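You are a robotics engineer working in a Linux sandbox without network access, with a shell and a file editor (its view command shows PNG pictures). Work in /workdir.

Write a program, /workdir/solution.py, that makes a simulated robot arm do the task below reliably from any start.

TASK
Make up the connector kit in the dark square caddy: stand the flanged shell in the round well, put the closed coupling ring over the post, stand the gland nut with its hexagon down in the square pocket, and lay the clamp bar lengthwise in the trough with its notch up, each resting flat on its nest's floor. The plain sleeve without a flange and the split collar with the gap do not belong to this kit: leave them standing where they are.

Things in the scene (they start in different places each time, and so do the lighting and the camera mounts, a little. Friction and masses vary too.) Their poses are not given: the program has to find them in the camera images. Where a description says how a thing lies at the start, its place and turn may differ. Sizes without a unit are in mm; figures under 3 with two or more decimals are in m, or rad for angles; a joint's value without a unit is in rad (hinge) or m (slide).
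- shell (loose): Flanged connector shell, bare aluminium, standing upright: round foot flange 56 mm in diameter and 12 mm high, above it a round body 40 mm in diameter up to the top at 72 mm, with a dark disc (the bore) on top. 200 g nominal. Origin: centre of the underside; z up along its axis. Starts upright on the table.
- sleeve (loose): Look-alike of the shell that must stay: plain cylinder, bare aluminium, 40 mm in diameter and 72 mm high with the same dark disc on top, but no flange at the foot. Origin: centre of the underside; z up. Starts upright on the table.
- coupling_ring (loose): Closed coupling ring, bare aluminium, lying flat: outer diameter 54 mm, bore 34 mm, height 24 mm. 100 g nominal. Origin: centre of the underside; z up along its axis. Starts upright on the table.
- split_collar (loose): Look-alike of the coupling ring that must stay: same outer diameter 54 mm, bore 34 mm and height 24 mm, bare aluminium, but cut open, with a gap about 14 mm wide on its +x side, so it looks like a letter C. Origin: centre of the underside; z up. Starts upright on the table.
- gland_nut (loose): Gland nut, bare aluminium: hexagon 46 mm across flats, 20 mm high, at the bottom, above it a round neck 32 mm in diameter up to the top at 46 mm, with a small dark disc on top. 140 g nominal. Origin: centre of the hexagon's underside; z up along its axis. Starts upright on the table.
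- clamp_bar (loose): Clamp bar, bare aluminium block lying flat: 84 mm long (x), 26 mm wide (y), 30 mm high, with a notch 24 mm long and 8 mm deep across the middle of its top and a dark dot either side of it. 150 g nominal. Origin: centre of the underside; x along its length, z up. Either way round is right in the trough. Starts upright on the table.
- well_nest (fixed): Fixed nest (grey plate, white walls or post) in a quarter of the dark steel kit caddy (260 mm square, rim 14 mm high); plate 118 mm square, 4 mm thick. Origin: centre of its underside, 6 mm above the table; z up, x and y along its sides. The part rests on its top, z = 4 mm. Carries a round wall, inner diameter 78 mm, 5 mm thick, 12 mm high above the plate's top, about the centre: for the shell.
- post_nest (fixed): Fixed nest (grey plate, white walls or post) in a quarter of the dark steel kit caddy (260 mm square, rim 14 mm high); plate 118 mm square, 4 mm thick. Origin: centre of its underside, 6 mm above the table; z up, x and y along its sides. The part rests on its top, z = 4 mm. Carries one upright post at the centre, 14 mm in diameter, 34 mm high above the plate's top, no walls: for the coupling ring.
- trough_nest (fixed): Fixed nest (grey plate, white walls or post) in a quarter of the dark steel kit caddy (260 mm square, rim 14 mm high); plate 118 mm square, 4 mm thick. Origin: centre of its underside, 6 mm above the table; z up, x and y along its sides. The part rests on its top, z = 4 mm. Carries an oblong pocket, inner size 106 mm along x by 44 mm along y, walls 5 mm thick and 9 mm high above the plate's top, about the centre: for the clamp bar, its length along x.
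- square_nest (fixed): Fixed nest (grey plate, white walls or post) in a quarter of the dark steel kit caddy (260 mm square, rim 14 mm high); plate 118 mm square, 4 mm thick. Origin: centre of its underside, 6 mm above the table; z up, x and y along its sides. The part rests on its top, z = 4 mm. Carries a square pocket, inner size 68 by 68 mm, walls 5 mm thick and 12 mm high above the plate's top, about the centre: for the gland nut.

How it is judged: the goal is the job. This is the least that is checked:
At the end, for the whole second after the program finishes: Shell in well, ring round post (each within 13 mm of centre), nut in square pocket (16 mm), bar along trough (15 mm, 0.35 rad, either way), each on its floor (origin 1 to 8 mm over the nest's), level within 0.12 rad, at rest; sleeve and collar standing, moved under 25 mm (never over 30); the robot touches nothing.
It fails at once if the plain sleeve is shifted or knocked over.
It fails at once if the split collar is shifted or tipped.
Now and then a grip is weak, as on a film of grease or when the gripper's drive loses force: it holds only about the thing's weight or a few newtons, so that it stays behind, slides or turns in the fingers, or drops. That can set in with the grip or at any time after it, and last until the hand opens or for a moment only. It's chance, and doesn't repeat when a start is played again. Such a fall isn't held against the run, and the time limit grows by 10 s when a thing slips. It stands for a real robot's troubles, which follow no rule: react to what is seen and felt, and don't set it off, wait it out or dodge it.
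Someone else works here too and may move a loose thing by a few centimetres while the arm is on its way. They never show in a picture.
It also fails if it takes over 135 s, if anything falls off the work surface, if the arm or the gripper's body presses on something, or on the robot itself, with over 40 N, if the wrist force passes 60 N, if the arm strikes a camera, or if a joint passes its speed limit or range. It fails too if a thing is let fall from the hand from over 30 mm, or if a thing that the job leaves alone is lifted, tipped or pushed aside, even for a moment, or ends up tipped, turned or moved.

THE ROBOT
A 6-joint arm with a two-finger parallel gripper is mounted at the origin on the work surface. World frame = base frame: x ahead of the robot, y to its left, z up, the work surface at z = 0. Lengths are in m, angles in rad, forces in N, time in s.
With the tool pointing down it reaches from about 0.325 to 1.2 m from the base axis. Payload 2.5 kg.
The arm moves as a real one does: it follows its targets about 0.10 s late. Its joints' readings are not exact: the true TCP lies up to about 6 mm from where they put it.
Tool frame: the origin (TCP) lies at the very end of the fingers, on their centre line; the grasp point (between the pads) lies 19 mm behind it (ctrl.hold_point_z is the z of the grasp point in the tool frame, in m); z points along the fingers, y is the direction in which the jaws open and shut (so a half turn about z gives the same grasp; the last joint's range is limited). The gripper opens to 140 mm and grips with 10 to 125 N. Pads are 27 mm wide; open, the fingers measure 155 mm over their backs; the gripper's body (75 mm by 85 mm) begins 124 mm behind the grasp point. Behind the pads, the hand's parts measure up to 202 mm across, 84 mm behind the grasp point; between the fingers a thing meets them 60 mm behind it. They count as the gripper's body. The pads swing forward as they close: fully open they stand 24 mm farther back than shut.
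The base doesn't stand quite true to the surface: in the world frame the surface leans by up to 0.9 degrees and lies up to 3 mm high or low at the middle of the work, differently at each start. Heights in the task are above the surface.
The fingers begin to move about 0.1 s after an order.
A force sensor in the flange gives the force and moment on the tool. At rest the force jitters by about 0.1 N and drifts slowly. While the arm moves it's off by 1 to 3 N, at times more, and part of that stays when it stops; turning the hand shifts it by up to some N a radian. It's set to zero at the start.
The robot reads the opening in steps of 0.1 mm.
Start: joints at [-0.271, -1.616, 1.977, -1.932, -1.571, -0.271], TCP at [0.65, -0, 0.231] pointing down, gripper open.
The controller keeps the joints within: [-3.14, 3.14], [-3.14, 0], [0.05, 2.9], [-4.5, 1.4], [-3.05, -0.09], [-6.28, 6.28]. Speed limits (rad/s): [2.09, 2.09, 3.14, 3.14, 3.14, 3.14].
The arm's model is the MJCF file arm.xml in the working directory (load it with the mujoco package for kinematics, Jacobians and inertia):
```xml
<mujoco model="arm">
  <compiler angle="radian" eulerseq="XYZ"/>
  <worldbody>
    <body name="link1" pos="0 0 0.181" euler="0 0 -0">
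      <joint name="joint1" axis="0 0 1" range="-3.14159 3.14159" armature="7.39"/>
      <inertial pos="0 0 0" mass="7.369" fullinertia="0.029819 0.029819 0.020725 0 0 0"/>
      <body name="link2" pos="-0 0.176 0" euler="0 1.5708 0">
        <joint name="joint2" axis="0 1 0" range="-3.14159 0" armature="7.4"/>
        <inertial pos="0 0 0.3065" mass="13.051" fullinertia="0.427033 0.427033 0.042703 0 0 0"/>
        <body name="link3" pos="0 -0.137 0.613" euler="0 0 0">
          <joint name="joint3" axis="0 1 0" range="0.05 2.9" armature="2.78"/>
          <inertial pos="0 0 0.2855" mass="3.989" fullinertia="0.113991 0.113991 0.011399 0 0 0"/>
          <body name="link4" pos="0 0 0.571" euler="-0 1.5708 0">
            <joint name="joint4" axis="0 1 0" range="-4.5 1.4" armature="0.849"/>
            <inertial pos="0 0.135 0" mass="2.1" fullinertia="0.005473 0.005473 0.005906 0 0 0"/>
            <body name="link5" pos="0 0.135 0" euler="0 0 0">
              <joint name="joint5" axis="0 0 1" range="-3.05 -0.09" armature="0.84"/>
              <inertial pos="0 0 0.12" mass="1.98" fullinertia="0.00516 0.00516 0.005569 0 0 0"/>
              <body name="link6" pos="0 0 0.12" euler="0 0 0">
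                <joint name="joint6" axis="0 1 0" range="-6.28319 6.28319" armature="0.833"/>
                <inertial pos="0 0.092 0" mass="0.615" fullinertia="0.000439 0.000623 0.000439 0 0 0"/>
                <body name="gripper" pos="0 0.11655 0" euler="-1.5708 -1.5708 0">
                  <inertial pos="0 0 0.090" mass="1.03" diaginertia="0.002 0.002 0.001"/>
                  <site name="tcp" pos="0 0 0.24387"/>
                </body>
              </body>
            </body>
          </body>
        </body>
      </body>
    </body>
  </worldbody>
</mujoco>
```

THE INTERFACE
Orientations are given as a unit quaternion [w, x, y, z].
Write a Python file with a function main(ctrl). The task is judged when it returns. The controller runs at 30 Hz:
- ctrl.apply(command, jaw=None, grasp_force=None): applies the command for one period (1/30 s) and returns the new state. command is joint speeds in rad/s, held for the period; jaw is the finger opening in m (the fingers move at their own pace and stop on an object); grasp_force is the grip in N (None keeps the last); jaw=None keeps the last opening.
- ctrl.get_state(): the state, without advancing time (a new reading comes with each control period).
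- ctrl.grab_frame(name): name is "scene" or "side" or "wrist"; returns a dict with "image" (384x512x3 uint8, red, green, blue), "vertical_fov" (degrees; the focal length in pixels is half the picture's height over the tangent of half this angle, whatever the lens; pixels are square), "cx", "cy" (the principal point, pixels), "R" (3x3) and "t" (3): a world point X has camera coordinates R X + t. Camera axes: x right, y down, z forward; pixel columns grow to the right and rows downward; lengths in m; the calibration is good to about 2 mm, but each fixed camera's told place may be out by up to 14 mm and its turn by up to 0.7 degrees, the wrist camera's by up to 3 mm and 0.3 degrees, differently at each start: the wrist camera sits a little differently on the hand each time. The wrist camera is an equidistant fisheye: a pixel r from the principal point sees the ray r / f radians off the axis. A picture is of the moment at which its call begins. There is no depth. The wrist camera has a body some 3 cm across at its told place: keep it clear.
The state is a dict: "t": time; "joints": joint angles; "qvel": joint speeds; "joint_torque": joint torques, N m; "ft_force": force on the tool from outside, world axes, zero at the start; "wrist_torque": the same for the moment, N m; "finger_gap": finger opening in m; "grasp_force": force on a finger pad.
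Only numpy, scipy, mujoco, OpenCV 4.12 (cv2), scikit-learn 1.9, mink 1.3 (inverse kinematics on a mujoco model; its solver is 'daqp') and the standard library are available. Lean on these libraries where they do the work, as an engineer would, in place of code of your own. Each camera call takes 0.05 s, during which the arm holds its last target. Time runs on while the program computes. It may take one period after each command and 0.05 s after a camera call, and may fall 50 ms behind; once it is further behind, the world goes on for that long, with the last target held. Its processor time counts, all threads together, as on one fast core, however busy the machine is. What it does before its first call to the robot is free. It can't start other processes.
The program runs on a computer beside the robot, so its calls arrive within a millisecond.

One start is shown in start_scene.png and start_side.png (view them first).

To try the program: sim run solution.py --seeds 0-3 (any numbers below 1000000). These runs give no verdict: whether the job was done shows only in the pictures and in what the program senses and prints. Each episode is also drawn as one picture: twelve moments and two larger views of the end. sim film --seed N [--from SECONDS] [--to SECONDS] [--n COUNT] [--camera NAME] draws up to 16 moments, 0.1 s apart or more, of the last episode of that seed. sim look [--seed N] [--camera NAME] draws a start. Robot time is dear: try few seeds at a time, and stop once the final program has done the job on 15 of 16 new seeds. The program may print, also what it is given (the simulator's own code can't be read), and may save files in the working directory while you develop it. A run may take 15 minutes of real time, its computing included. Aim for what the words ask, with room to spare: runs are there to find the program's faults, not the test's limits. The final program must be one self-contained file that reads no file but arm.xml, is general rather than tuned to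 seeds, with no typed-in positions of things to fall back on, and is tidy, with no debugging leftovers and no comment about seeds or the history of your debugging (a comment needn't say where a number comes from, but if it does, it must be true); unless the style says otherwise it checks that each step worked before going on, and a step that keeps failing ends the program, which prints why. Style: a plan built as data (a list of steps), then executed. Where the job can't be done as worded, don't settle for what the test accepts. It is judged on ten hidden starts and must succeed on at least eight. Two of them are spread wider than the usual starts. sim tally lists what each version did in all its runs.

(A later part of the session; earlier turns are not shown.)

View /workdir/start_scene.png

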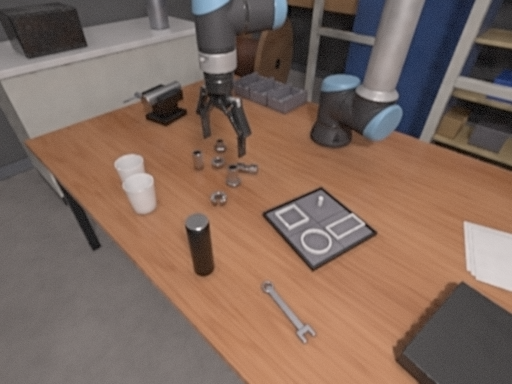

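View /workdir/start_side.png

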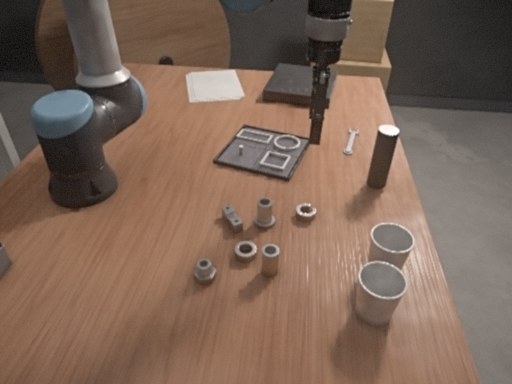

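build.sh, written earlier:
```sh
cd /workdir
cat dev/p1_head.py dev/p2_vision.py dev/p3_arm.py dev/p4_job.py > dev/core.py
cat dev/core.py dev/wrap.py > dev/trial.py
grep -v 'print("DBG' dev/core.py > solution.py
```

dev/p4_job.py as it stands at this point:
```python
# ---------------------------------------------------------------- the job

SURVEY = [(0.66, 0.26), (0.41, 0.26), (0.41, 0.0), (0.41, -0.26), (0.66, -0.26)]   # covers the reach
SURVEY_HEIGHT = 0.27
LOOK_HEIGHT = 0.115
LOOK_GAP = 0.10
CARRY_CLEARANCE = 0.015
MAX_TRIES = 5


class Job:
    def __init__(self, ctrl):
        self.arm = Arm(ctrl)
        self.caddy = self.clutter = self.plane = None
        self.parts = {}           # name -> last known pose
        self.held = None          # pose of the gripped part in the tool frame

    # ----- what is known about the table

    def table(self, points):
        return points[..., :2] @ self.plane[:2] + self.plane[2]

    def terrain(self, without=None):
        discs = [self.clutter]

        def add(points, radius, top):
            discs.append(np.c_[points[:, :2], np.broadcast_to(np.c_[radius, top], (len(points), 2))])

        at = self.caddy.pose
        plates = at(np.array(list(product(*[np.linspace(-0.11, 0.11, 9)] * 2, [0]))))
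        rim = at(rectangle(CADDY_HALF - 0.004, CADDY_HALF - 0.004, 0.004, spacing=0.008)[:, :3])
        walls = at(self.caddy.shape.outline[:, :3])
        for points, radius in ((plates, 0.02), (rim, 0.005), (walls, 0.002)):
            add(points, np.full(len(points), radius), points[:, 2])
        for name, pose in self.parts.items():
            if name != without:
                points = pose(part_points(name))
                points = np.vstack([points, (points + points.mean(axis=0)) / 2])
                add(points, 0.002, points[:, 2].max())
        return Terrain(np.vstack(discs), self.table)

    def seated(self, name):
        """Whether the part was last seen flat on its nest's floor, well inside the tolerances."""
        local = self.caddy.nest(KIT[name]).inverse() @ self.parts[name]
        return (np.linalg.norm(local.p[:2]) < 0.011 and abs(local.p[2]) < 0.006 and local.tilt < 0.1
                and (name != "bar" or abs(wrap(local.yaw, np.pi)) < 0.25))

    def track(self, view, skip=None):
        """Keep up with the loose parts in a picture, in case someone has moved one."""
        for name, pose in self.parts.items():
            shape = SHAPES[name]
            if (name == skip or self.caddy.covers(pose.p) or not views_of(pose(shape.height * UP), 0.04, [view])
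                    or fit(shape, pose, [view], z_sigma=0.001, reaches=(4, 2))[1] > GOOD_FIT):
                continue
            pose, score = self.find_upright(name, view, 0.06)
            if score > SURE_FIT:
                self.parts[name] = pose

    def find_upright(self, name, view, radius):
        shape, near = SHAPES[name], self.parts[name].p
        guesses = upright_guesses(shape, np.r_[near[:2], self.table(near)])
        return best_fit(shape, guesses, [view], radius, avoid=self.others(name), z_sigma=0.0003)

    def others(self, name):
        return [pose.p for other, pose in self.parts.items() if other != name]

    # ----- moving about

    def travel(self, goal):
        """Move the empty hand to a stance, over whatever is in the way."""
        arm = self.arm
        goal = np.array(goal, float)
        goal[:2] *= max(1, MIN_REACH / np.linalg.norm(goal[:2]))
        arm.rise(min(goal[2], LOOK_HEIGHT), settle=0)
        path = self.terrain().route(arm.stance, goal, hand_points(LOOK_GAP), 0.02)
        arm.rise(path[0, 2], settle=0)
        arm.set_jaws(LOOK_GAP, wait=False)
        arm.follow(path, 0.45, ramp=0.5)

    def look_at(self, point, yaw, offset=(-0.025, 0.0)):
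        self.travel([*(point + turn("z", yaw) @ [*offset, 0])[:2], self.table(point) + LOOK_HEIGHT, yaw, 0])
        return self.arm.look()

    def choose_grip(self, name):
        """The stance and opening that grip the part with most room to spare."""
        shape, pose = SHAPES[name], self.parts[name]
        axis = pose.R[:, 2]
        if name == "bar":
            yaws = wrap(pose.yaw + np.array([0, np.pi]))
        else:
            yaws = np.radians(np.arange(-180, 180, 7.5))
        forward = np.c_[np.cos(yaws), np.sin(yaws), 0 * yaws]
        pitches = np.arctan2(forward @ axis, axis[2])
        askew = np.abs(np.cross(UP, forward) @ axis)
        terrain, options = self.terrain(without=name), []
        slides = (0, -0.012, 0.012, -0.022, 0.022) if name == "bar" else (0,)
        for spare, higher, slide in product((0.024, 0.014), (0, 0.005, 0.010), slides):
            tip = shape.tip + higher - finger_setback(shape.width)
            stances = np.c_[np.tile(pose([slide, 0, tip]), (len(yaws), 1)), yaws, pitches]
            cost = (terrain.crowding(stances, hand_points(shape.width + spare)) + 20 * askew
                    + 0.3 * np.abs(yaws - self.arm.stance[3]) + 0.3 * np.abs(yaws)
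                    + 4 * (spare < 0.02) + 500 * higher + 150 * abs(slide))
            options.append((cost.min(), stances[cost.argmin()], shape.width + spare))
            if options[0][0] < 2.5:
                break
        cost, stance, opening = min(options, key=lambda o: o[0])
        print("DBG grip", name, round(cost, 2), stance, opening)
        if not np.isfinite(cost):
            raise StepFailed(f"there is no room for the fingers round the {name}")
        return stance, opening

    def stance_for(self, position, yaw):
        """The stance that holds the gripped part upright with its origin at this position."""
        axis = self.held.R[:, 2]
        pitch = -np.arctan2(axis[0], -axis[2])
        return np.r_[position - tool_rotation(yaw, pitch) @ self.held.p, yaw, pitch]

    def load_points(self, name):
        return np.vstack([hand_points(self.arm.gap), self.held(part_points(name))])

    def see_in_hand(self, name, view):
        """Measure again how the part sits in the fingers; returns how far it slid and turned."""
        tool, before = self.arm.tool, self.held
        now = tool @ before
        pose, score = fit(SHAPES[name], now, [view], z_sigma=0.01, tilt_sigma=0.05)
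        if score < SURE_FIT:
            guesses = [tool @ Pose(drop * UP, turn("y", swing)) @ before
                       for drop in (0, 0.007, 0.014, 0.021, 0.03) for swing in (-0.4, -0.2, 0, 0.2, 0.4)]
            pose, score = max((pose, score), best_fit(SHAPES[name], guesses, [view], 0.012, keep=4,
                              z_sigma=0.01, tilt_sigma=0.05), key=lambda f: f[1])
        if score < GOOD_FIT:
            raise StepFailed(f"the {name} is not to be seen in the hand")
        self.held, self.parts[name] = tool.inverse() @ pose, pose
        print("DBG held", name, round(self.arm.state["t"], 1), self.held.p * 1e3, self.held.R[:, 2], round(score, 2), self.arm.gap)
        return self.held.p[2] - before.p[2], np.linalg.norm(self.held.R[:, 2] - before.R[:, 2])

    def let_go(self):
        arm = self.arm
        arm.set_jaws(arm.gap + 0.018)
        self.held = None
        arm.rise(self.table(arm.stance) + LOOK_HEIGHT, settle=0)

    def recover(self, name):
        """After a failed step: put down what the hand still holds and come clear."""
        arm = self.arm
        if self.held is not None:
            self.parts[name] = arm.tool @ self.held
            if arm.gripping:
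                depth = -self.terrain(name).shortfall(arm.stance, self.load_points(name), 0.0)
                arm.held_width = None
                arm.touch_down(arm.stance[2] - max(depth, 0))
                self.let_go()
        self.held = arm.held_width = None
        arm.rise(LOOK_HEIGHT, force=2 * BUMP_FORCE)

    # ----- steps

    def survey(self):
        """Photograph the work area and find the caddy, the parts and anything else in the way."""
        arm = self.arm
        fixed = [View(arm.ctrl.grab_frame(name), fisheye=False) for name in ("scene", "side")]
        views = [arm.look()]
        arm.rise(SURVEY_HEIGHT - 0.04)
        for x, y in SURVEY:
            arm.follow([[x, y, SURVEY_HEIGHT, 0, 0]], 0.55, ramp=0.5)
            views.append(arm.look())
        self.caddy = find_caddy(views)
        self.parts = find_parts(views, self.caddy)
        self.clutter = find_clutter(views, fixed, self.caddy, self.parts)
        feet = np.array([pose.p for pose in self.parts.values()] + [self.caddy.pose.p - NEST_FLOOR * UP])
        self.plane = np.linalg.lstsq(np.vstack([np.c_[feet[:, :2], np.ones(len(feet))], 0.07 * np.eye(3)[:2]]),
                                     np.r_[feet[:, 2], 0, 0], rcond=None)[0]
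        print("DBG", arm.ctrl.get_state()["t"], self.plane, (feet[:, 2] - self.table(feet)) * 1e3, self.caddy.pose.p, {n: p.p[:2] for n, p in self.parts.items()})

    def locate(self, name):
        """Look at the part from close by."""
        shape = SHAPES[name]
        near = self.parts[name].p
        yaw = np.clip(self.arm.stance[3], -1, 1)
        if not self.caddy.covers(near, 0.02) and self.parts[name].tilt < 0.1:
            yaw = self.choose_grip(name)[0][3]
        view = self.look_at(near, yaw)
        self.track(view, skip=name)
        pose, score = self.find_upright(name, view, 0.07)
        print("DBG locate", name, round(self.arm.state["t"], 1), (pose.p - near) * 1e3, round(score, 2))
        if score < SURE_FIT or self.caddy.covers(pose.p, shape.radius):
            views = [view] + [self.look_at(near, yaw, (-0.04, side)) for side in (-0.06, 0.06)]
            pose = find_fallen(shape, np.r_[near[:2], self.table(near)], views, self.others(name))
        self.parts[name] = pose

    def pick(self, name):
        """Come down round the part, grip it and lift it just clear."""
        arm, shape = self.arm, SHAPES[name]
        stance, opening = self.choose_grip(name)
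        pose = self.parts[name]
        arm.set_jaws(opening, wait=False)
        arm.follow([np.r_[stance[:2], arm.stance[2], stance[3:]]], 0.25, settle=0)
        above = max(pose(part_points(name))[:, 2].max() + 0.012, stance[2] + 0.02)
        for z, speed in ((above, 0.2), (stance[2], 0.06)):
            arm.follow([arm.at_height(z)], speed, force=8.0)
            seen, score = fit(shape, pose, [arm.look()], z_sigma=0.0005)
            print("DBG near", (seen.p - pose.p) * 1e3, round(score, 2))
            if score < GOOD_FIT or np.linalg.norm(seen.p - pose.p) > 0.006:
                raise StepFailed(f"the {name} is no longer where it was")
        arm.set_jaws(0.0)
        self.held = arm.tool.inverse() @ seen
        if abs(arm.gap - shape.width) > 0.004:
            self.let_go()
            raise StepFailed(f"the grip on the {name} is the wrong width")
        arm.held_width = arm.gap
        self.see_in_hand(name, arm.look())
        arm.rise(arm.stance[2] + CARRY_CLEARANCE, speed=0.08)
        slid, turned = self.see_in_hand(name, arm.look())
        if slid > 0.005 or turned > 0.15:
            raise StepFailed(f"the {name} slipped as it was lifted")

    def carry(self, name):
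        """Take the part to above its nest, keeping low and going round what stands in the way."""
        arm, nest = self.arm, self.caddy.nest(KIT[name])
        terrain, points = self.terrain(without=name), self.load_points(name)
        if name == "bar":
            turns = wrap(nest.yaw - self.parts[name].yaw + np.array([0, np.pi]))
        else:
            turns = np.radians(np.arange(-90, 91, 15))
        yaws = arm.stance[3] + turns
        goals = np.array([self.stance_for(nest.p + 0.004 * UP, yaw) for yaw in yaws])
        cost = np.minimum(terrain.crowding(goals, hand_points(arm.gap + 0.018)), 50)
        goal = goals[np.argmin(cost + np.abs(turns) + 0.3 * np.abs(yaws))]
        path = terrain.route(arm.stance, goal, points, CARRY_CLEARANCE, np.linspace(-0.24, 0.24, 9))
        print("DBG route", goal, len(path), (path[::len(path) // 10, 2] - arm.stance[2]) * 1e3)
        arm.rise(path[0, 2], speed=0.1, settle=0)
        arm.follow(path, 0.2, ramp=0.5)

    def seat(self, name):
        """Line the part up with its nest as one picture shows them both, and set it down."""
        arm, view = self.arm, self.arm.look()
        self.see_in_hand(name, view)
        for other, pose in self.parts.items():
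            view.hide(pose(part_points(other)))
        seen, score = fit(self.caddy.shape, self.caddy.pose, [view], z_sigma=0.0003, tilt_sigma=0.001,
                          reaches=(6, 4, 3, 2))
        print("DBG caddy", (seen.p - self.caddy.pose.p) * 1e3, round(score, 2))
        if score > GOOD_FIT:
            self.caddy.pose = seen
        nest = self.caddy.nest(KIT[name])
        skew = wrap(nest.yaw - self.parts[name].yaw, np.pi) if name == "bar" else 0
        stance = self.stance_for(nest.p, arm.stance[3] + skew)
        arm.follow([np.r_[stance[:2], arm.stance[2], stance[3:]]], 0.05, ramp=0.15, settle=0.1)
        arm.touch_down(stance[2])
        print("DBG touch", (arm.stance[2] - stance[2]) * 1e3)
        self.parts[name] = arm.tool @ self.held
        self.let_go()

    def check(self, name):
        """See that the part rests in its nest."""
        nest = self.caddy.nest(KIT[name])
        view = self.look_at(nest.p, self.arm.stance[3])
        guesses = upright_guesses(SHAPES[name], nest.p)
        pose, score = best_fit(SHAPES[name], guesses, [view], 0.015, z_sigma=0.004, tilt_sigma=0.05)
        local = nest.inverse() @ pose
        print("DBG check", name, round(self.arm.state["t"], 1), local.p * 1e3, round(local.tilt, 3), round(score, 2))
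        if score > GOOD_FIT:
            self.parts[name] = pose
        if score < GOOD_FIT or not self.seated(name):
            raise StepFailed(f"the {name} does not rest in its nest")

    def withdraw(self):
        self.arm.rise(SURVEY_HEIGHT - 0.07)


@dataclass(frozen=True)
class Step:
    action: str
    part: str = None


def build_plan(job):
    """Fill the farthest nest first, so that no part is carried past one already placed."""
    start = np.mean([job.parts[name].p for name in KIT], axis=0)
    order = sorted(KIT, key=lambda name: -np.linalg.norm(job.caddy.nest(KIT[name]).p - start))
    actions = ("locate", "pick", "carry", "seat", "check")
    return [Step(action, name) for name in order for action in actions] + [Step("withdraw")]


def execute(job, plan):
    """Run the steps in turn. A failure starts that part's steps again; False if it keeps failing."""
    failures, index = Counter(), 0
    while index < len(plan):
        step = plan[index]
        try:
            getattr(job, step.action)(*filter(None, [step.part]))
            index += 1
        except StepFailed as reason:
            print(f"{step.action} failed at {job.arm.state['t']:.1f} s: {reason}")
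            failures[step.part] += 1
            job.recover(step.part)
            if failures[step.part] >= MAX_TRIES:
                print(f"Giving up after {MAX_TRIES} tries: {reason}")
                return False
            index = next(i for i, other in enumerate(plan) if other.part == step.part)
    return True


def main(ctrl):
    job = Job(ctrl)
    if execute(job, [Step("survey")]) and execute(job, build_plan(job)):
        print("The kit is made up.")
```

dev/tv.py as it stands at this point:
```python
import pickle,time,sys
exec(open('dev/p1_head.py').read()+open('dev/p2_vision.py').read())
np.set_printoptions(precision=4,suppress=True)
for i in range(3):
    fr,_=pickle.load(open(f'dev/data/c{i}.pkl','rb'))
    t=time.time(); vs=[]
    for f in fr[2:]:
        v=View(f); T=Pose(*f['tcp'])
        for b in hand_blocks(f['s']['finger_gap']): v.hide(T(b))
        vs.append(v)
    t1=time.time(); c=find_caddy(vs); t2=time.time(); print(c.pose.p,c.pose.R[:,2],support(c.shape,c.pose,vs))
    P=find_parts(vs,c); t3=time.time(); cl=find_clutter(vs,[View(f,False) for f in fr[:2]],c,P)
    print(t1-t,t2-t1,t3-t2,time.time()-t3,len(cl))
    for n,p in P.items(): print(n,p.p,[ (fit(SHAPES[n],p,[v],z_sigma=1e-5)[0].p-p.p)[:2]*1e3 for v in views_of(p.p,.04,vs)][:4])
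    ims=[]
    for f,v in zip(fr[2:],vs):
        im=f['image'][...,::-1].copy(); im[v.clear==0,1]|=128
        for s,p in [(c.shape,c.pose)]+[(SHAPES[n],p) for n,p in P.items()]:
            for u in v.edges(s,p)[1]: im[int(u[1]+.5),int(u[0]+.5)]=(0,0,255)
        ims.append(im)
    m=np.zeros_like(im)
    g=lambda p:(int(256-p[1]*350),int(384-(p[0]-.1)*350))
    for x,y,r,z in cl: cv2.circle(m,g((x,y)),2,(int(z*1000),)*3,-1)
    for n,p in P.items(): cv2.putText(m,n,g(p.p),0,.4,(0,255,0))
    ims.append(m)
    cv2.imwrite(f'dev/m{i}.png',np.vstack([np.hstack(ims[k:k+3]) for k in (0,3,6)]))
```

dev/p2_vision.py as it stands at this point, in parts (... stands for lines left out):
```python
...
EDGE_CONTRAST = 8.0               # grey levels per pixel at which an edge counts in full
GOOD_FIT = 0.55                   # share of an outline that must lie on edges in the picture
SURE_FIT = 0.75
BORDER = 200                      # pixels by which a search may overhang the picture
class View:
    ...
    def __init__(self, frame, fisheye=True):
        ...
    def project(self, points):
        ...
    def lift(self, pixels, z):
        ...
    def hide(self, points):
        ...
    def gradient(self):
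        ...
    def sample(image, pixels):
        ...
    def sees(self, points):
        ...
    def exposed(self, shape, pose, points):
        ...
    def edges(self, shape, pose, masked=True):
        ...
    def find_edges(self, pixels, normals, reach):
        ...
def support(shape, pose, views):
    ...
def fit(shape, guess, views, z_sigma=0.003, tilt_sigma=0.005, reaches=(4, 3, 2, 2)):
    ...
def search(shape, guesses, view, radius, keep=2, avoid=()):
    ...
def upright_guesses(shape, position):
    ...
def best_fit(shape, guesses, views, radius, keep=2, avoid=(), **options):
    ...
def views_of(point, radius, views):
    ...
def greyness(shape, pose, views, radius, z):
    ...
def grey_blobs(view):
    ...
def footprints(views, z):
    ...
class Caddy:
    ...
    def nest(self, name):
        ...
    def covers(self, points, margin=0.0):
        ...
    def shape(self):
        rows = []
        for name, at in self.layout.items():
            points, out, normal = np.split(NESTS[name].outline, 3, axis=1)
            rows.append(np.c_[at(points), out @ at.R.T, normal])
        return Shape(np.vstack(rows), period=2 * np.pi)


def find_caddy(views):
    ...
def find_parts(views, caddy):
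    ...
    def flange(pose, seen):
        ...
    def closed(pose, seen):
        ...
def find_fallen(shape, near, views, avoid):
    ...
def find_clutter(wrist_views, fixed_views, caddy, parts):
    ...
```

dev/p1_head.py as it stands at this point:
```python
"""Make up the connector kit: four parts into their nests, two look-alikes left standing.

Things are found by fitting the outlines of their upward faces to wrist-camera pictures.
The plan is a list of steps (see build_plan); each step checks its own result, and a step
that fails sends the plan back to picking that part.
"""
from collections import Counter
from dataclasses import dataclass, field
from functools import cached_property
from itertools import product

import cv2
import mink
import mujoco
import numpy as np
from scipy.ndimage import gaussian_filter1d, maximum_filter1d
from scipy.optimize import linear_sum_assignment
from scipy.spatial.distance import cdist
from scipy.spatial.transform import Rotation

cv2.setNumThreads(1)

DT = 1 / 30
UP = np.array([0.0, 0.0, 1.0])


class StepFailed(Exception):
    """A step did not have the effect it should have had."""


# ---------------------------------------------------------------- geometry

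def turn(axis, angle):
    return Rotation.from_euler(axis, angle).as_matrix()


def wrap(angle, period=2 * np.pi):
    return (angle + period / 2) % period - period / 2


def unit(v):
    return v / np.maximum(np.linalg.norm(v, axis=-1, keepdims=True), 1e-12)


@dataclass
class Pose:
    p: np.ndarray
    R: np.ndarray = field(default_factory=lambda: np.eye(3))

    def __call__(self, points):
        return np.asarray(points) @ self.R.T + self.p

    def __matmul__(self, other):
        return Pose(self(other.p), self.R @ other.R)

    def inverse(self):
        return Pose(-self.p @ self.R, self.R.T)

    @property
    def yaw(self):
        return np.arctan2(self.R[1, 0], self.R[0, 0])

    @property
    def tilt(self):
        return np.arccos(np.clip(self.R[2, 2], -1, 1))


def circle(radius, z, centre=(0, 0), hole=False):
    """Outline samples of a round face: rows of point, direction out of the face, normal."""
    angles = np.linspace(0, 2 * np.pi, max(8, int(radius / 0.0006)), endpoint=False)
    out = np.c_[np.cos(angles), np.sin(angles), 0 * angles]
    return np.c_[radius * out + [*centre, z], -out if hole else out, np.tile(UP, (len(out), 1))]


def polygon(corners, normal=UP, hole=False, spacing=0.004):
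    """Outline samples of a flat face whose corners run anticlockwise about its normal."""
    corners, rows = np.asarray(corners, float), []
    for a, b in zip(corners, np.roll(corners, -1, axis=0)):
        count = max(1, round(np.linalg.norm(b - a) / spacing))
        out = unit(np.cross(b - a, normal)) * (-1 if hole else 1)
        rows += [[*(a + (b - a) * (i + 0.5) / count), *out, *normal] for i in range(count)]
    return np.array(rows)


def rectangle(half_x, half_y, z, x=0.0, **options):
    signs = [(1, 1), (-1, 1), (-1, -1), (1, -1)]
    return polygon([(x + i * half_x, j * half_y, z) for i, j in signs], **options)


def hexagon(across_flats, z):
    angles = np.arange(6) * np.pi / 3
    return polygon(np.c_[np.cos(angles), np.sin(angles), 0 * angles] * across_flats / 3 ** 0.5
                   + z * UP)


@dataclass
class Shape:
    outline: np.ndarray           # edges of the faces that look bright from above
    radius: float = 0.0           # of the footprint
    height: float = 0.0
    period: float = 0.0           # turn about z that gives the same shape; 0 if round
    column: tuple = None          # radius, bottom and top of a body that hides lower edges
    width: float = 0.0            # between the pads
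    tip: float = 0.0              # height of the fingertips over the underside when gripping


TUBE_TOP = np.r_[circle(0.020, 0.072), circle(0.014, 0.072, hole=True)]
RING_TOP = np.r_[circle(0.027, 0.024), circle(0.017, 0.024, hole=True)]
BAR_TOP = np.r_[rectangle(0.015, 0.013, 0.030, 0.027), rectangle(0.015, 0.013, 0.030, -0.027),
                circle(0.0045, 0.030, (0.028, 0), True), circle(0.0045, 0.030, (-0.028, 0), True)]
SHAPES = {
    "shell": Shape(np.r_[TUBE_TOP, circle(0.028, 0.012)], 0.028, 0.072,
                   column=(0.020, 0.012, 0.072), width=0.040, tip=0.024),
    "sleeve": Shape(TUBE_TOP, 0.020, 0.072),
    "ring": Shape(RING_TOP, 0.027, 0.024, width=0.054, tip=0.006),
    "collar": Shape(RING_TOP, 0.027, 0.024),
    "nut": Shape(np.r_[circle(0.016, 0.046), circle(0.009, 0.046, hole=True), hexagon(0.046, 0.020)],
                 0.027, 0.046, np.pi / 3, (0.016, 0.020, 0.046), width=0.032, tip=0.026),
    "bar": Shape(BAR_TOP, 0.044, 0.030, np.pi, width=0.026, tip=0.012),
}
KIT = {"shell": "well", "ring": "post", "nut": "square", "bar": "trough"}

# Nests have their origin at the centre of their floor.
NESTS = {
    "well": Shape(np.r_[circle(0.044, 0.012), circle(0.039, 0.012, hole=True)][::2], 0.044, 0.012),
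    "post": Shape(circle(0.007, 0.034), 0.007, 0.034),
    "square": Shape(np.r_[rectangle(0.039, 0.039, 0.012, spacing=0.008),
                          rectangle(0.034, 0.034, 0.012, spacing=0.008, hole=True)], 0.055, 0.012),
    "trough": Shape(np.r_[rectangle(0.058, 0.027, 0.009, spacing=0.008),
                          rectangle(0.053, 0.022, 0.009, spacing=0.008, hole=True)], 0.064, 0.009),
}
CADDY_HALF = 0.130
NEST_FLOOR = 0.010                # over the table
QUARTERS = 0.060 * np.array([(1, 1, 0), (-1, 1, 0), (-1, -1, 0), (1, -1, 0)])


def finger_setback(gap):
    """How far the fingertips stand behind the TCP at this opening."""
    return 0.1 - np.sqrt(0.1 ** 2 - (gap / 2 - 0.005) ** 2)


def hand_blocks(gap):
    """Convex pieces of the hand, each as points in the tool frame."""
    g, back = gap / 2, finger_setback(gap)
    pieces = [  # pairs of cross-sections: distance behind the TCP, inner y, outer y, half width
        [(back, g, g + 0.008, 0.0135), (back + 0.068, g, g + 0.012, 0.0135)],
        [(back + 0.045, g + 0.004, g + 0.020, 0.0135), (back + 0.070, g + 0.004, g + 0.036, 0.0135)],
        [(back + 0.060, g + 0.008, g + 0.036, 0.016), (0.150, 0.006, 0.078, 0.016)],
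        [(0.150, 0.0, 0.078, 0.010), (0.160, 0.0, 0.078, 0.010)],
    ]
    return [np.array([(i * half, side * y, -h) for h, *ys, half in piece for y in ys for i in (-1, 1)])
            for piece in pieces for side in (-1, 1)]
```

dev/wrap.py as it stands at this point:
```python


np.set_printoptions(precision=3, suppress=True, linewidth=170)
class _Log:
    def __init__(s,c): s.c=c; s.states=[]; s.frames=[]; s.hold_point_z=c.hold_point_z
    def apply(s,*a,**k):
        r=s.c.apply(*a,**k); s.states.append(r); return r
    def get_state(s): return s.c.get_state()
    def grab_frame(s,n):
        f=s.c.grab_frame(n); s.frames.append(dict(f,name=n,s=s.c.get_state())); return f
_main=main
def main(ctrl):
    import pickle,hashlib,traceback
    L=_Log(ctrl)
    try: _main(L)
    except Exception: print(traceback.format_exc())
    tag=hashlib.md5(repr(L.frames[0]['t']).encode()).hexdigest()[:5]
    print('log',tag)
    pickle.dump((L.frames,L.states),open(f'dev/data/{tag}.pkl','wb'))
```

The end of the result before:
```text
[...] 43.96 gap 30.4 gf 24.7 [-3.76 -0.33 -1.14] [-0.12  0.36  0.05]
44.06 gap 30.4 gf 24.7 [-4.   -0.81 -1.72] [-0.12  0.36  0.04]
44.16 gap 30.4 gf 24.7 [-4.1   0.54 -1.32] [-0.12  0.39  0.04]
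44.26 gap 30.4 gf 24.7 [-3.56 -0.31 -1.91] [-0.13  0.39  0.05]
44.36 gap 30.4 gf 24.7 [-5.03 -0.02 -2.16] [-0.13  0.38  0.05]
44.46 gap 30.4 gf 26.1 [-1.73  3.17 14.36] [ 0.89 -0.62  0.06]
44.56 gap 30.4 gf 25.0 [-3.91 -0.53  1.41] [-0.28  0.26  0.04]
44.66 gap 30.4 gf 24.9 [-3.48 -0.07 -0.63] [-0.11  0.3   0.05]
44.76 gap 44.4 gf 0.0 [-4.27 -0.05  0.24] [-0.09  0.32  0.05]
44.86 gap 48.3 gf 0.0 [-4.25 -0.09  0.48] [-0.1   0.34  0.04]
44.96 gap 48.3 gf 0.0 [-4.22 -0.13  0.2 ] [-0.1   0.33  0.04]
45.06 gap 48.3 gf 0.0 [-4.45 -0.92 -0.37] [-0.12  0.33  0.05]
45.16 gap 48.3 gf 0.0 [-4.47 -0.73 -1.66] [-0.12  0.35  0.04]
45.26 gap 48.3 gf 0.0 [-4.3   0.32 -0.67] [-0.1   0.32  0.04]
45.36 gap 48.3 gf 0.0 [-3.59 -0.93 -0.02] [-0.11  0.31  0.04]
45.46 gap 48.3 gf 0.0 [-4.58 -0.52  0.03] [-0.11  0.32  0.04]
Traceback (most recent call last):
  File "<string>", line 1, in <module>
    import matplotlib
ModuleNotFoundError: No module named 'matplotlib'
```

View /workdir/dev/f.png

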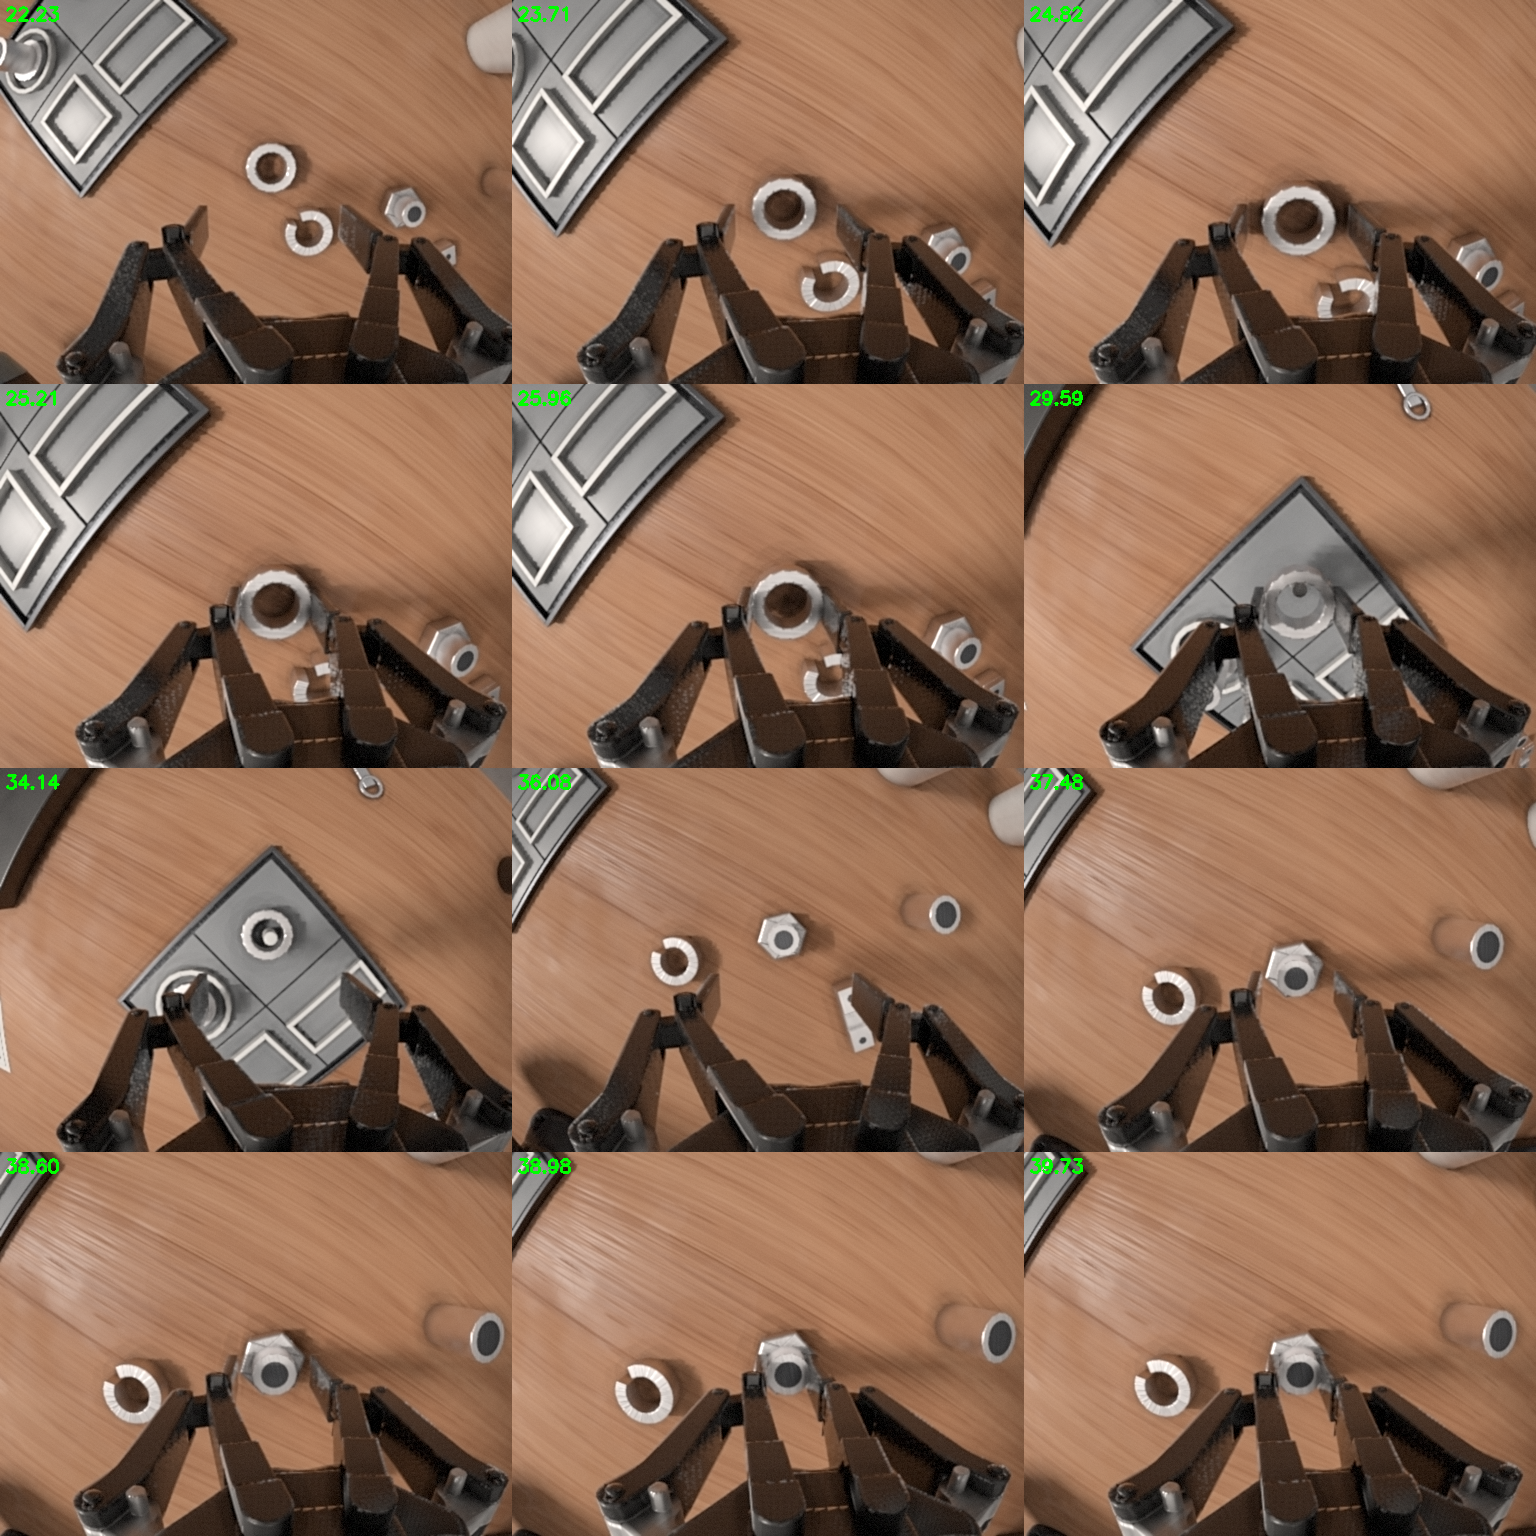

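```bash
cd /workdir; python - <<'EOF'
s=open('dev/p4_job.py').read()
a=s.index("        now = tool @ before\n"); b=s.index("        self.held, self.parts[name] = tool.inverse()")
s=s[:a]+'''        shape = SHAPES[name]
        pose, score = fit(shape, tool @ before, [view], z_sigma=0.0005, tilt_sigma=0.004, reaches=(3, 2, 2))
        if score < 0.85:
            guesses = [tool @ Pose(drop * UP, turn("y", swing)) @ before
                       for drop in (0, 0.007, 0.014, 0.021, 0.03) for swing in (-0.4, -0.2, 0, 0.2, 0.4)]
            moved, rival = best_fit(shape, guesses, [view], 0.012, keep=4, z_sigma=0.003, tilt_sigma=0.04)
            shift = (tool.inverse() @ moved).p - before.p
            print("DBG rival", round(score, 2), round(rival, 2), shift * 1e3)
            if rival > max(score + 0.12, GOOD_FIT) and shift[2] > -0.004 and abs(shift[1]) < 0.004:
                pose, score = moved, rival
        if score < 0.35:
            raise StepFailed(f"the {name} is not to be seen in the hand")
'''+s[b:]
s=s.replace("abs(local.p[2]) < 0.006","abs(local.p[2]) < 0.009")
s=s.replace("walls = at(self.caddy.shape.outline[:, :3])","walls = np.vstack([self.caddy.nest(name)(nest.outline[:, :3]) for name, nest in NESTS.items()])")
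s=s.replace('''        arm.held_width = arm.gap
        self.see_in_hand(name, arm.look())
''','''        arm.held_width = arm.gap
        gripped, score = best_fit(shape, [seen], [arm.look()], 0.008, z_sigma=0.0003,
                                  tilt_sigma=0.004 + seen.tilt)
        self.held = arm.tool.inverse() @ (gripped if score > GOOD_FIT else seen)
''')
open('dev/p4_job.py','w').write(s)
s=open('dev/p2_vision.py').read()
s=s.replace("np.split(NESTS[name].outline, 3, axis=1)","np.split(np.r_[NESTS[name].outline, PLATE], 3, axis=1)")
open('dev/p2_vision.py','w').write(s)
s=open('dev/p1_head.py').read()
s=s.replace("CADDY_HALF =","PLATE = rectangle(0.059, 0.059, 0.0, spacing=0.012)\nCADDY_HALF =")
open('dev/p1_head.py','w').write(s)
s=open('dev/wrap.py').read()
s=s.replace("    print('log',tag)","""    print('log',tag)
    g=np.array([(s['t'],s['grasp_force'],s['finger_gap']) for s in L.states])
    print('weak',[(round(a[0],2),round(a[1],1)) for a,b in zip(g[1:].tolist(),g.tolist()) if 0.02<a[1]<18 and abs(a[2]-b[2])<1e-3][::4][:20])""")
open('dev/wrap.py','w').write(s)
EOF
sh dev/build.sh; sim run dev/trial.py --seeds 2-7 > dev/out.txt; grep -v -E "DBG (near|grip|route|marks)" dev/out.txt | cut -c1-170
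```

```text
seed 2: ran (76.8 s, 3.33 s of it while the program computed)
  peaks (forces smoothed over 0.04 s; joint_speed as a share of its limit): {'wrist_N': 51.47, 'joint_speed': 0.63}; upsets: ['shell was moved 19 mm at 22.2 s']
  printed:
    DBG 7.2917 [ 0.02   0.011 -0.011] [-0.285  0.04  -0.418 -0.292  1.235 -1.214  0.933] [0.51  0.336 0.014] {'nut': array([ 0.621, -0.297]), 'bar': array([ 0.453, -0.135
    DBG locate ring 8.9 [ 0.353 -1.271  1.168] 0.92
    DBG rival 0.71 0.74 [-2.825  1.716  7.27 ]
    DBG held ring 12.6 [-0.572  1.175  4.006] [-0.001  0.    -1.   ] 0.71 0.05279300000000001
    DBG rival 0.56 0.57 [-1.002  0.887  2.81 ]
    DBG held ring 16.2 [-0.413  1.242  4.032] [-0.002  0.    -1.   ] 0.56 0.05279300000000001
    DBG caddy [-1.18  -0.732  0.94 ] 0.84
    DBG touch -2.6476189165646584
    DBG check ring 20.7 [-0.145 -0.809 -4.314] 0.026 0.92
    DBG locate bar 22.7 [-0.218  1.363  0.009] 0.84
    DBG rival 0.79 0.86 [ 0.871 -0.443 -3.016]
    DBG held bar 26.4 [-0.413  1.026 11.127] [ 0.004 -0.    -1.   ] 0.79 0.024759000000000003
    DBG rival 0.79 0.81 [ 0.214 -0.005 -1.411]
    DBG held bar 30.0 [-0.549  1.108 10.993] [ 0.004 -0.    -1.   ] 0.79 0.024759000000000003
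    DBG caddy [-0.852  1.886  0.353] 0.89
    DBG touch -2.665344669942133
    seat failed at 32.6 s: the hand met something
    DBG locate bar 34.4 [-0.652 -0.235 -9.367] 0.61
    DBG fallen [0.582 0.382 0.017] [-0.016 -0.026  1.   ] 0.8510518706115604
    DBG rival 0.84 0.86 [ 0.498 -0.172 -1.198]
    DBG held bar 41.5 [ 0.229  0.26  11.684] [-0.     0.026 -1.   ] 0.84 0.024628000000000004
    DBG rival 0.81 0.81 [ 0.384 -0.092 -0.825]
    DBG held bar 43.0 [ 0.268  0.216 11.641] [-0.     0.026 -1.   ] 0.81 0.024628000000000004
    DBG caddy [0.122 0.074 0.294] 0.91
    DBG touch -0.22166882187072204
    DBG check bar 46.7 [-0.191  0.807  0.954] 0.023 0.85
    DBG locate nut 49.1 [0.265 0.515 0.286] 0.85
    DBG rival 0.65 0.71 [ 1.224  0.188 11.145]
    DBG held nut 52.8 [-0.517  0.737 25.545] [-0.006  0.005 -1.   ] 0.65 0.030392000000000002
    DBG rival 0.61 0.66 [-0.862 -0.571 -3.935]
    DBG held nut 57.0 [-1.104  0.479 25.445] [-0.006  0.005 -1.   ] 0.61 0.030392000000000002
    DBG caddy [ 0.811 -1.164  0.449] 0.89
    DBG touch -0.7547343405743812
    DBG check nut 60.8 [ 0.739 -2.058  0.606] 0.024 0.79
    DBG locate shell 62.8 [ 17.546 -10.036   0.328] 0.86
    DBG held shell 66.8 [ 0.032  0.839 22.814] [-0.023  0.006 -1.   ] 0.88 0.0393
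    DBG rival 0.71 0.54 [18.125  0.168  5.62 ]
    DBG held shell 70.5 [ 0.058  0.931 22.591] [-0.024  0.006 -1.   ] 0.71 0.0393
    DBG caddy [ 0.204 -0.025  0.008] 0.87
    DBG touch -4.460640272148819
    DBG check shell 74.6 [ 0.726 -0.937 -3.659] 0.007 0.85
    The kit is made up.
    log 6c22a
    weak [(32.42, 18.0), (32.65, 2.4)]
seed 3: ran (67.82 s, 3.92 s of it while the program computed)
  peaks (forces smoothed over 0.04 s; joint_speed as a share of its limit): {'wrist_N': 16.99, 'joint_speed': 0.62}; upsets: ['shell was moved 25 mm at 0.5 s']
  printed:
    survey failed at 6.2 s: found 1 of 2 parts shaped like the sleeve
    DBG 14.9083 [ 0.02   0.013 -0.011] [-1.179 -0.769  3.985 -0.101  1.121 -1.426 -1.631] [0.585 0.14  0.011] {'nut': array([ 0.471, -0.087]), 'bar': array([ 0.521, -0.20
    DBG locate bar 16.8 [1.033 1.954 0.841] 0.9
    DBG rival 0.78 0.84 [ 0.331 -0.431 -2.702]
    DBG held bar 20.5 [-0.185  0.517 11.126] [ 0.006 -0.001 -1.   ] 0.78 0.024628000000000004
    DBG rival 0.69 0.8 [-5.305  0.331 -1.771]
    DBG held bar 23.7 [ 0.207  0.734 11.122] [ 0.006 -0.001 -1.   ] 0.69 0.024628000000000004
    DBG caddy [-1.014 -1.303  0.661] 0.81
    DBG touch -1.2501843053149762
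    DBG check bar 27.6 [0.505 0.426 3.999] 0.026 0.95
    DBG locate shell 29.4 [ 2.408 -3.144  0.068] 0.91
    DBG held shell 33.5 [ 0.382  1.564 23.012] [-0.018 -0.015 -1.   ] 0.93 0.039169
    DBG rival 0.84 0.84 [-0.118  0.395 -0.397]
    DBG held shell 36.0 [ 0.28   1.786 22.982] [-0.018 -0.016 -1.   ] 0.84 0.039169
    DBG caddy [ 1.831 -0.798  0.291] 0.82
    DBG touch -0.2888277260761421
    DBG check shell 39.7 [-0.955  0.712 -3.034] 0.01 0.96
    DBG locate nut 41.4 [ 0.049 -1.87   1.185] 0.8
    DBG rival 0.66 0.73 [ 1.639 -1.528 -2.502]
    DBG held nut 45.0 [-0.21   0.736 25.412] [-0.004  0.001 -1.   ] 0.66 0.030392000000000002
    DBG rival 0.61 0.69 [ 1.311 -2.237 -2.997]
    DBG held nut 47.3 [-0.298  0.351 25.354] [-0.004  0.001 -1.   ] 0.61 0.030392000000000002
    DBG caddy [-1.337  0.595  0.424] 0.79
    DBG touch -1.6086917235445668
    DBG check nut 51.2 [ 2.416  1.624 -0.553] 0.038 0.79
    DBG locate ring 53.3 [-1.604  1.722  1.413] 0.95
    DBG rival 0.68 0.67 [-1.045  0.967  2.257]
    DBG held ring 57.1 [-1.346  0.677  3.161] [ 0.002 -0.002 -1.   ] 0.68 0.052138000000000004
    DBG rival 0.43 0.54 [ 8.676  2.627 30.777]
    DBG held ring 60.9 [-1.777  0.636  3.04 ] [ 0.003 -0.002 -1.   ] 0.43 0.052138000000000004
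    DBG caddy [0.317 0.503 0.926] 0.86
    DBG touch -4.9296721088148905
    DBG check ring 65.5 [ 2.508 -0.455 -4.746] 0.032 0.9
    The kit is made up.
    log 64ad7
    weak []
seed 4: ran (21.74 s, 1.44 s of it while the program computed)
  peaks (forces smoothed over 0.04 s; joint_speed as a share of its limit): {'wrist_N': 50.09, 'joint_speed': 0.62}
  printed:
    DBG 7.25 [-0.003 -0.002  0.004] [-2.04   0.264 -0.026 -0.629  0.988  0.579  0.864] [0.455 0.292 0.013] {'nut': array([ 0.524, -0.133]), 'bar': array([ 0.356, -0.416])
    DBG locate bar 8.9 [-0.564 -0.395 -0.195] 0.89
    DBG rival 0.73 0.84 [-0.411 -0.375 -2.763]
    DBG held bar 12.6 [-0.311  0.692 11.148] [ 0.006 -0.    -1.   ] 0.73 0.024759000000000003
    DBG rival 0.82 0.92 [-0.186 -0.078 -2.558]
    DBG held bar 17.6 [-0.333  0.741 10.85 ] [ 0.007 -0.    -1.   ] 0.82 0.024759000000000003
    DBG caddy [ 0.019 -0.167  0.897] 0.91
    DBG touch -2.60270618858581
    seat failed at 20.1 s: the hand met something
    Traceback (most recent call last):
      File "/workdir/dev/trial.py", line 991, in execute
        getattr(job, step.action)(*filter(None, [step.part]))
        ~~~~~~~~~~~~~~~~~~~~~~~~~^^^^^^^^^^^^^^^^^^^^^^^^^^^^
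      File "/workdir/dev/trial.py", line 952, in seat
        self.let_go()
        ~~~~~~~~~~~^^
      File "/workdir/dev/trial.py", line 839, in let_go
        arm.rise(self.table(arm.stance) + LOOK_HEIGHT, settle=0)
        ~~~~~~~~^^^^^^^^^^^^^^^^^^^^^^^^^^^^^^^^^^^^^^^^^^^^^^^^
      File "/workdir/dev/trial.py", line 585, in rise
        self.follow([self.at_height(z)], speed, **options)
        ~~~~~~~~~~~^^^^^^^^^^^^^^^^^^^^^^^^^^^^^^^^^^^^^^^
      File "/workdir/dev/trial.py", line 570, in follow
        raise Contact("the hand met something")
    program.Contact: the hand met something
    
    During handling of the above exception, another exception occurred:
    
    Traceback (most recent call last):
      File "/workdir/dev/trial.py", line 1022, in main
        try: _main(L)
             ~~~~~^^^
      File "/workdir/dev/trial.py", line 1006, in main
        if execute(job, [Step("survey")]) and execute(job, build_plan(job)):
                                              ~~~~~~~^^^^^^^^^^^^^^^^^^^^^^
      File "/workdir/dev/trial.py", line 996, in execute
        job.recover(step.part)
        ~~~~~~~~~~~^^^^^^^^^^^
      File "/workdir/dev/trial.py", line 852, in recover
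        arm.rise(LOOK_HEIGHT, force=2 * BUMP_FORCE)
        ~~~~~~~~^^^^^^^^^^^^^^^^^^^^^^^^^^^^^^^^^^^
      File "/workdir/dev/trial.py", line 585, in rise
        self.follow([self.at_height(z)], speed, **options)
        ~~~~~~~~~~~^^^^^^^^^^^^^^^^^^^^^^^^^^^^^^^^^^^^^^^
      File "/workdir/dev/trial.py", line 570, in follow
        raise Contact("the hand met something")
    program.Contact: the hand met something
    
    log 1ccf2
    weak []
seed 5: ran (63.21 s, 2.91 s of it while the program computed)
  peaks (forces smoothed over 0.04 s; joint_speed as a share of its limit): {'wrist_N': 16.85, 'joint_speed': 0.62}
  printed:
    DBG 7.5083 [ 0.006  0.013 -0.004] [-1.67   0.391 -0.311  0.839  0.003 -0.664  1.413] [0.51  0.375 0.016] {'nut': array([0.544, 0.098]), 'bar': array([ 0.517, -0.217])
    DBG locate nut 9.3 [-1.068  0.166  1.669] 0.77
    DBG rival 0.6 0.65 [-0.745  0.333  4.341]
    DBG held nut 12.9 [ 0.157  1.218 25.622] [ 0.     0.002 -1.   ] 0.6 0.029999
    DBG rival 0.46 0.54 [-2.97   0.097 11.201]
    DBG held nut 15.8 [-0.05   1.399 25.619] [ 0.001  0.001 -1.   ] 0.46 0.029999
    DBG caddy [-1.828 -0.094  0.638] 0.91
    DBG touch 0.7985890768316961
    DBG check nut 19.4 [ 0.889 -0.791 -0.776] 0.017 0.71
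    DBG locate shell 22.1 [-0.077  0.153 -0.879] 0.87
    DBG held shell 26.0 [-0.315  0.745 23.497] [-0.011  0.011 -1.   ] 0.87 0.039169
    DBG rival 0.72 0.72 [0.989 0.937 0.13 ]
    DBG held shell 30.9 [-0.099  0.824 23.485] [-0.012  0.01  -1.   ] 0.72 0.039169
    DBG caddy [0.171 0.55  0.135] 0.8
    DBG touch -2.321589146784701
    DBG check shell 34.8 [-0.041  0.483 -2.542] 0.007 0.8
    DBG locate bar 37.0 [-2.206  0.213 -0.343] 0.9
    DBG rival 0.83 0.9 [-0.    -0.502 -2.205]
    DBG held bar 40.7 [ 0.163  1.244 11.337] [ 0.006 -0.    -1.   ] 0.83 0.024628000000000004
    DBG rival 0.83 0.85 [ 0.483 -0.24  -1.724]
    DBG held bar 44.4 [ 0.356  1.306 11.131] [ 0.007 -0.    -1.   ] 0.83 0.024628000000000004
    DBG caddy [ 0.568 -0.949  0.415] 0.93
    DBG touch -0.7127656355487357
    DBG check bar 48.2 [-0.383 -0.459  3.226] 0.023 0.9
    DBG locate ring 49.8 [-0.683  0.095  0.594] 0.89
    DBG rival 0.72 0.73 [ 0.609 -0.09  -0.153]
    DBG held ring 53.5 [-0.182  1.262  4.291] [-0.002  0.001 -1.   ] 0.72 0.053317
    DBG rival 0.47 0.57 [ 2.699 -0.383 -1.759]
    DBG held ring 56.5 [-0.525  1.272  4.288] [-0.002  0.001 -1.   ] 0.47 0.053317
    DBG caddy [0.285 0.285 0.134] 0.92
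    DBG touch -2.4859871989170412
    DBG check ring 61.0 [ 0.738 -0.928 -4.362] 0.024 0.9
    The kit is made up.
    log db5f6
    weak [(12.28, 9.5), (12.41, 5.6)]
seed 6: ran (61.39 s, 2.79 s of it while the program computed)
  peaks (forces smoothed over 0.04 s; joint_speed as a share of its limit): {'wrist_N': 17.12, 'joint_speed': 0.62}
  printed:
    DBG 7.4583 [0.009 0.004 0.002] [ 0.037  1.294  0.732  0.57  -2.15  -1.34   0.857] [0.46  0.222 0.018] {'nut': array([ 0.561, -0.006]), 'bar': array([ 0.535, -0.267]),
    DBG locate bar 9.4 [ 0.415  2.671 -1.24 ] 0.86
    DBG rival 0.76 0.81 [ 0.064 -0.046 -2.504]
    DBG held bar 12.9 [22.931  1.336 16.149] [ 0.003 -0.001 -1.   ] 0.76 0.024628000000000004
    DBG rival 0.84 0.92 [-0.431 -0.318 -2.859]
    DBG held bar 17.1 [22.43   1.169 15.852] [ 0.004 -0.001 -1.   ] 0.84 0.024628000000000004
    DBG caddy [ 0.038 -0.262  1.35 ] 0.89
    DBG touch -1.053892072258554
    DBG check bar 20.8 [ 0.06  -0.686  2.103] 0.015 0.95
    DBG locate ring 22.6 [-0.468  1.454  1.263] 0.92
    DBG rival 0.75 0.78 [-1.36   0.473  3.275]
    DBG held ring 26.3 [-0.021  1.837  4.515] [-0.002 -0.    -1.   ] 0.75 0.051876000000000005
    DBG rival 0.68 0.7 [-1.343  0.487  2.85 ]
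    DBG held ring 29.8 [0.002 1.925 4.55 ] [-0.003 -0.001 -1.   ] 0.68 0.051876000000000005
    DBG caddy [-0.166  1.423  0.485] 0.93
    DBG touch -2.4815536531876123
    DBG check ring 34.2 [ 0.7   -0.508 -4.59 ] 0.033 0.94
    DBG locate nut 35.7 [-0.254  1.637 -0.025] 0.82
    DBG rival 0.75 0.78 [-0.731 -0.159  4.403]
    DBG held nut 39.4 [-0.049  1.306 25.624] [-0.001  0.    -1.   ] 0.75 0.030261000000000003
    DBG rival 0.69 0.74 [-1.154  0.335  4.477]
    DBG held nut 41.6 [-0.317  1.413 25.685] [-0.001  0.    -1.   ] 0.69 0.030261000000000003
    DBG caddy [ 0.603 -0.439  0.664] 0.91
    DBG touch -1.2136934527079355
    DBG check nut 45.4 [ 0.218 -0.321  0.524] 0.009 0.82
    DBG locate shell 47.3 [-0.812  1.315 -0.643] 0.9
    DBG held shell 51.3 [-0.343  1.279 23.576] [-0.     0.003 -1.   ] 0.96 0.039169
    DBG held shell 55.4 [-0.246  1.23  23.605] [-0.002  0.004 -1.   ] 0.87 0.039169
    DBG caddy [-0.017 -0.475  0.068] 0.72
    DBG touch -1.7431802386531774
    DBG check shell 59.2 [ 0.374 -0.181 -3.308] 0.015 0.91
    The kit is made up.
    log dcabe
    weak []
seed 7: ran (62.68 s, 3.41 s of it while the program computed)
  peaks (forces smoothed over 0.04 s; joint_speed as a share of its limit): {'wrist_N': 14.48, 'joint_speed': 0.62}
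  printed:
    DBG 8.2 [ 0.011  0.01  -0.003] [ 0.55  -0.915 -0.652 -0.145  1.067 -0.526  0.621] [0.514 0.2   0.015] {'nut': array([ 0.635, -0.293]), 'bar': array([ 0.692, -0.019]),
    DBG locate ring 9.7 [-0.687 -0.25   0.456] 0.94
    DBG held ring 13.4 [-0.441 -0.164  4.473] [-0.003  0.001 -1.   ] 0.87 0.05266200000000001
    DBG rival 0.66 0.67 [ 0.507 -0.287 -0.585]
    DBG held ring 18.7 [-0.222 -0.259  4.438] [-0.003  0.001 -1.   ] 0.66 0.05266200000000001
    DBG caddy [ 0.419 -0.062  1.193] 0.86
    DBG touch -1.6648560874116258
    DBG check ring 23.0 [ 0.175  0.383 -4.33 ] 0.009 0.92
    DBG locate bar 24.8 [ 1.02  -2.676  0.971] 0.94
    DBG rival 0.79 0.8 [ 0.01  -0.264 -0.393]
    DBG held bar 28.5 [ 0.168 -0.444 11.614] [ 0.002  0.    -1.   ] 0.79 0.024628000000000004
    DBG held bar 30.9 [ 0.079 -0.343 11.435] [ 0.003  0.    -1.   ] 0.86 0.024628000000000004
    DBG caddy [-0.014 -0.244  0.399] 0.85
    DBG touch -1.1672085474821805
    DBG check bar 34.7 [-0.041 -0.278  2.301] 0.033 0.96
    DBG locate shell 36.7 [0.296 0.282 0.15 ] 0.84
    DBG held shell 40.7 [ 0.548 -0.87  22.816] [-0.017  0.009 -1.   ] 0.95 0.039169
    DBG held shell 43.9 [ 0.586 -0.722 22.691] [-0.017  0.009 -1.   ] 0.95 0.039169
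    DBG caddy [ 0.286 -0.078  0.584] 0.9
    DBG touch -0.7291030571296986
    DBG check shell 47.7 [ 0.17  -0.527 -3.451] 0.016 0.9
    DBG locate nut 49.6 [-0.258 -0.265 -0.538] 0.86
    DBG rival 0.74 0.77 [ 0.605 -1.121 -2.356]
    DBG held nut 53.2 [-0.331 -0.579 25.383] [-0.002  0.004 -1.   ] 0.74 0.030392000000000002
    DBG rival 0.79 0.8 [ 0.48  -0.722 -1.722]
    DBG held nut 56.7 [-0.3   -0.748 25.298] [-0.003  0.004 -1.   ] 0.79 0.030392000000000002
    DBG caddy [-0.085 -0.287  0.094] 0.85
    DBG touch -1.5821095108224243
    DBG check nut 60.4 [ 0.665 -1.509 -0.316] 0.02 0.85
    The kit is made up.
    log 9eb72
    weak []
seed 2 drawn, picture: /workdir/pics/film_11_2.png
seed 3 drawn, picture: /workdir/pics/film_11_3.png
seed 4 drawn, picture: /workdir/pics/film_11_4.png
seed 5 drawn, picture: /workdir/pics/film_11_5.png
seed 6 drawn, picture: /workdir/pics/film_11_6.png
seed 7 drawn, picture: /workdir/pics/film_11_7.png
6 run
```

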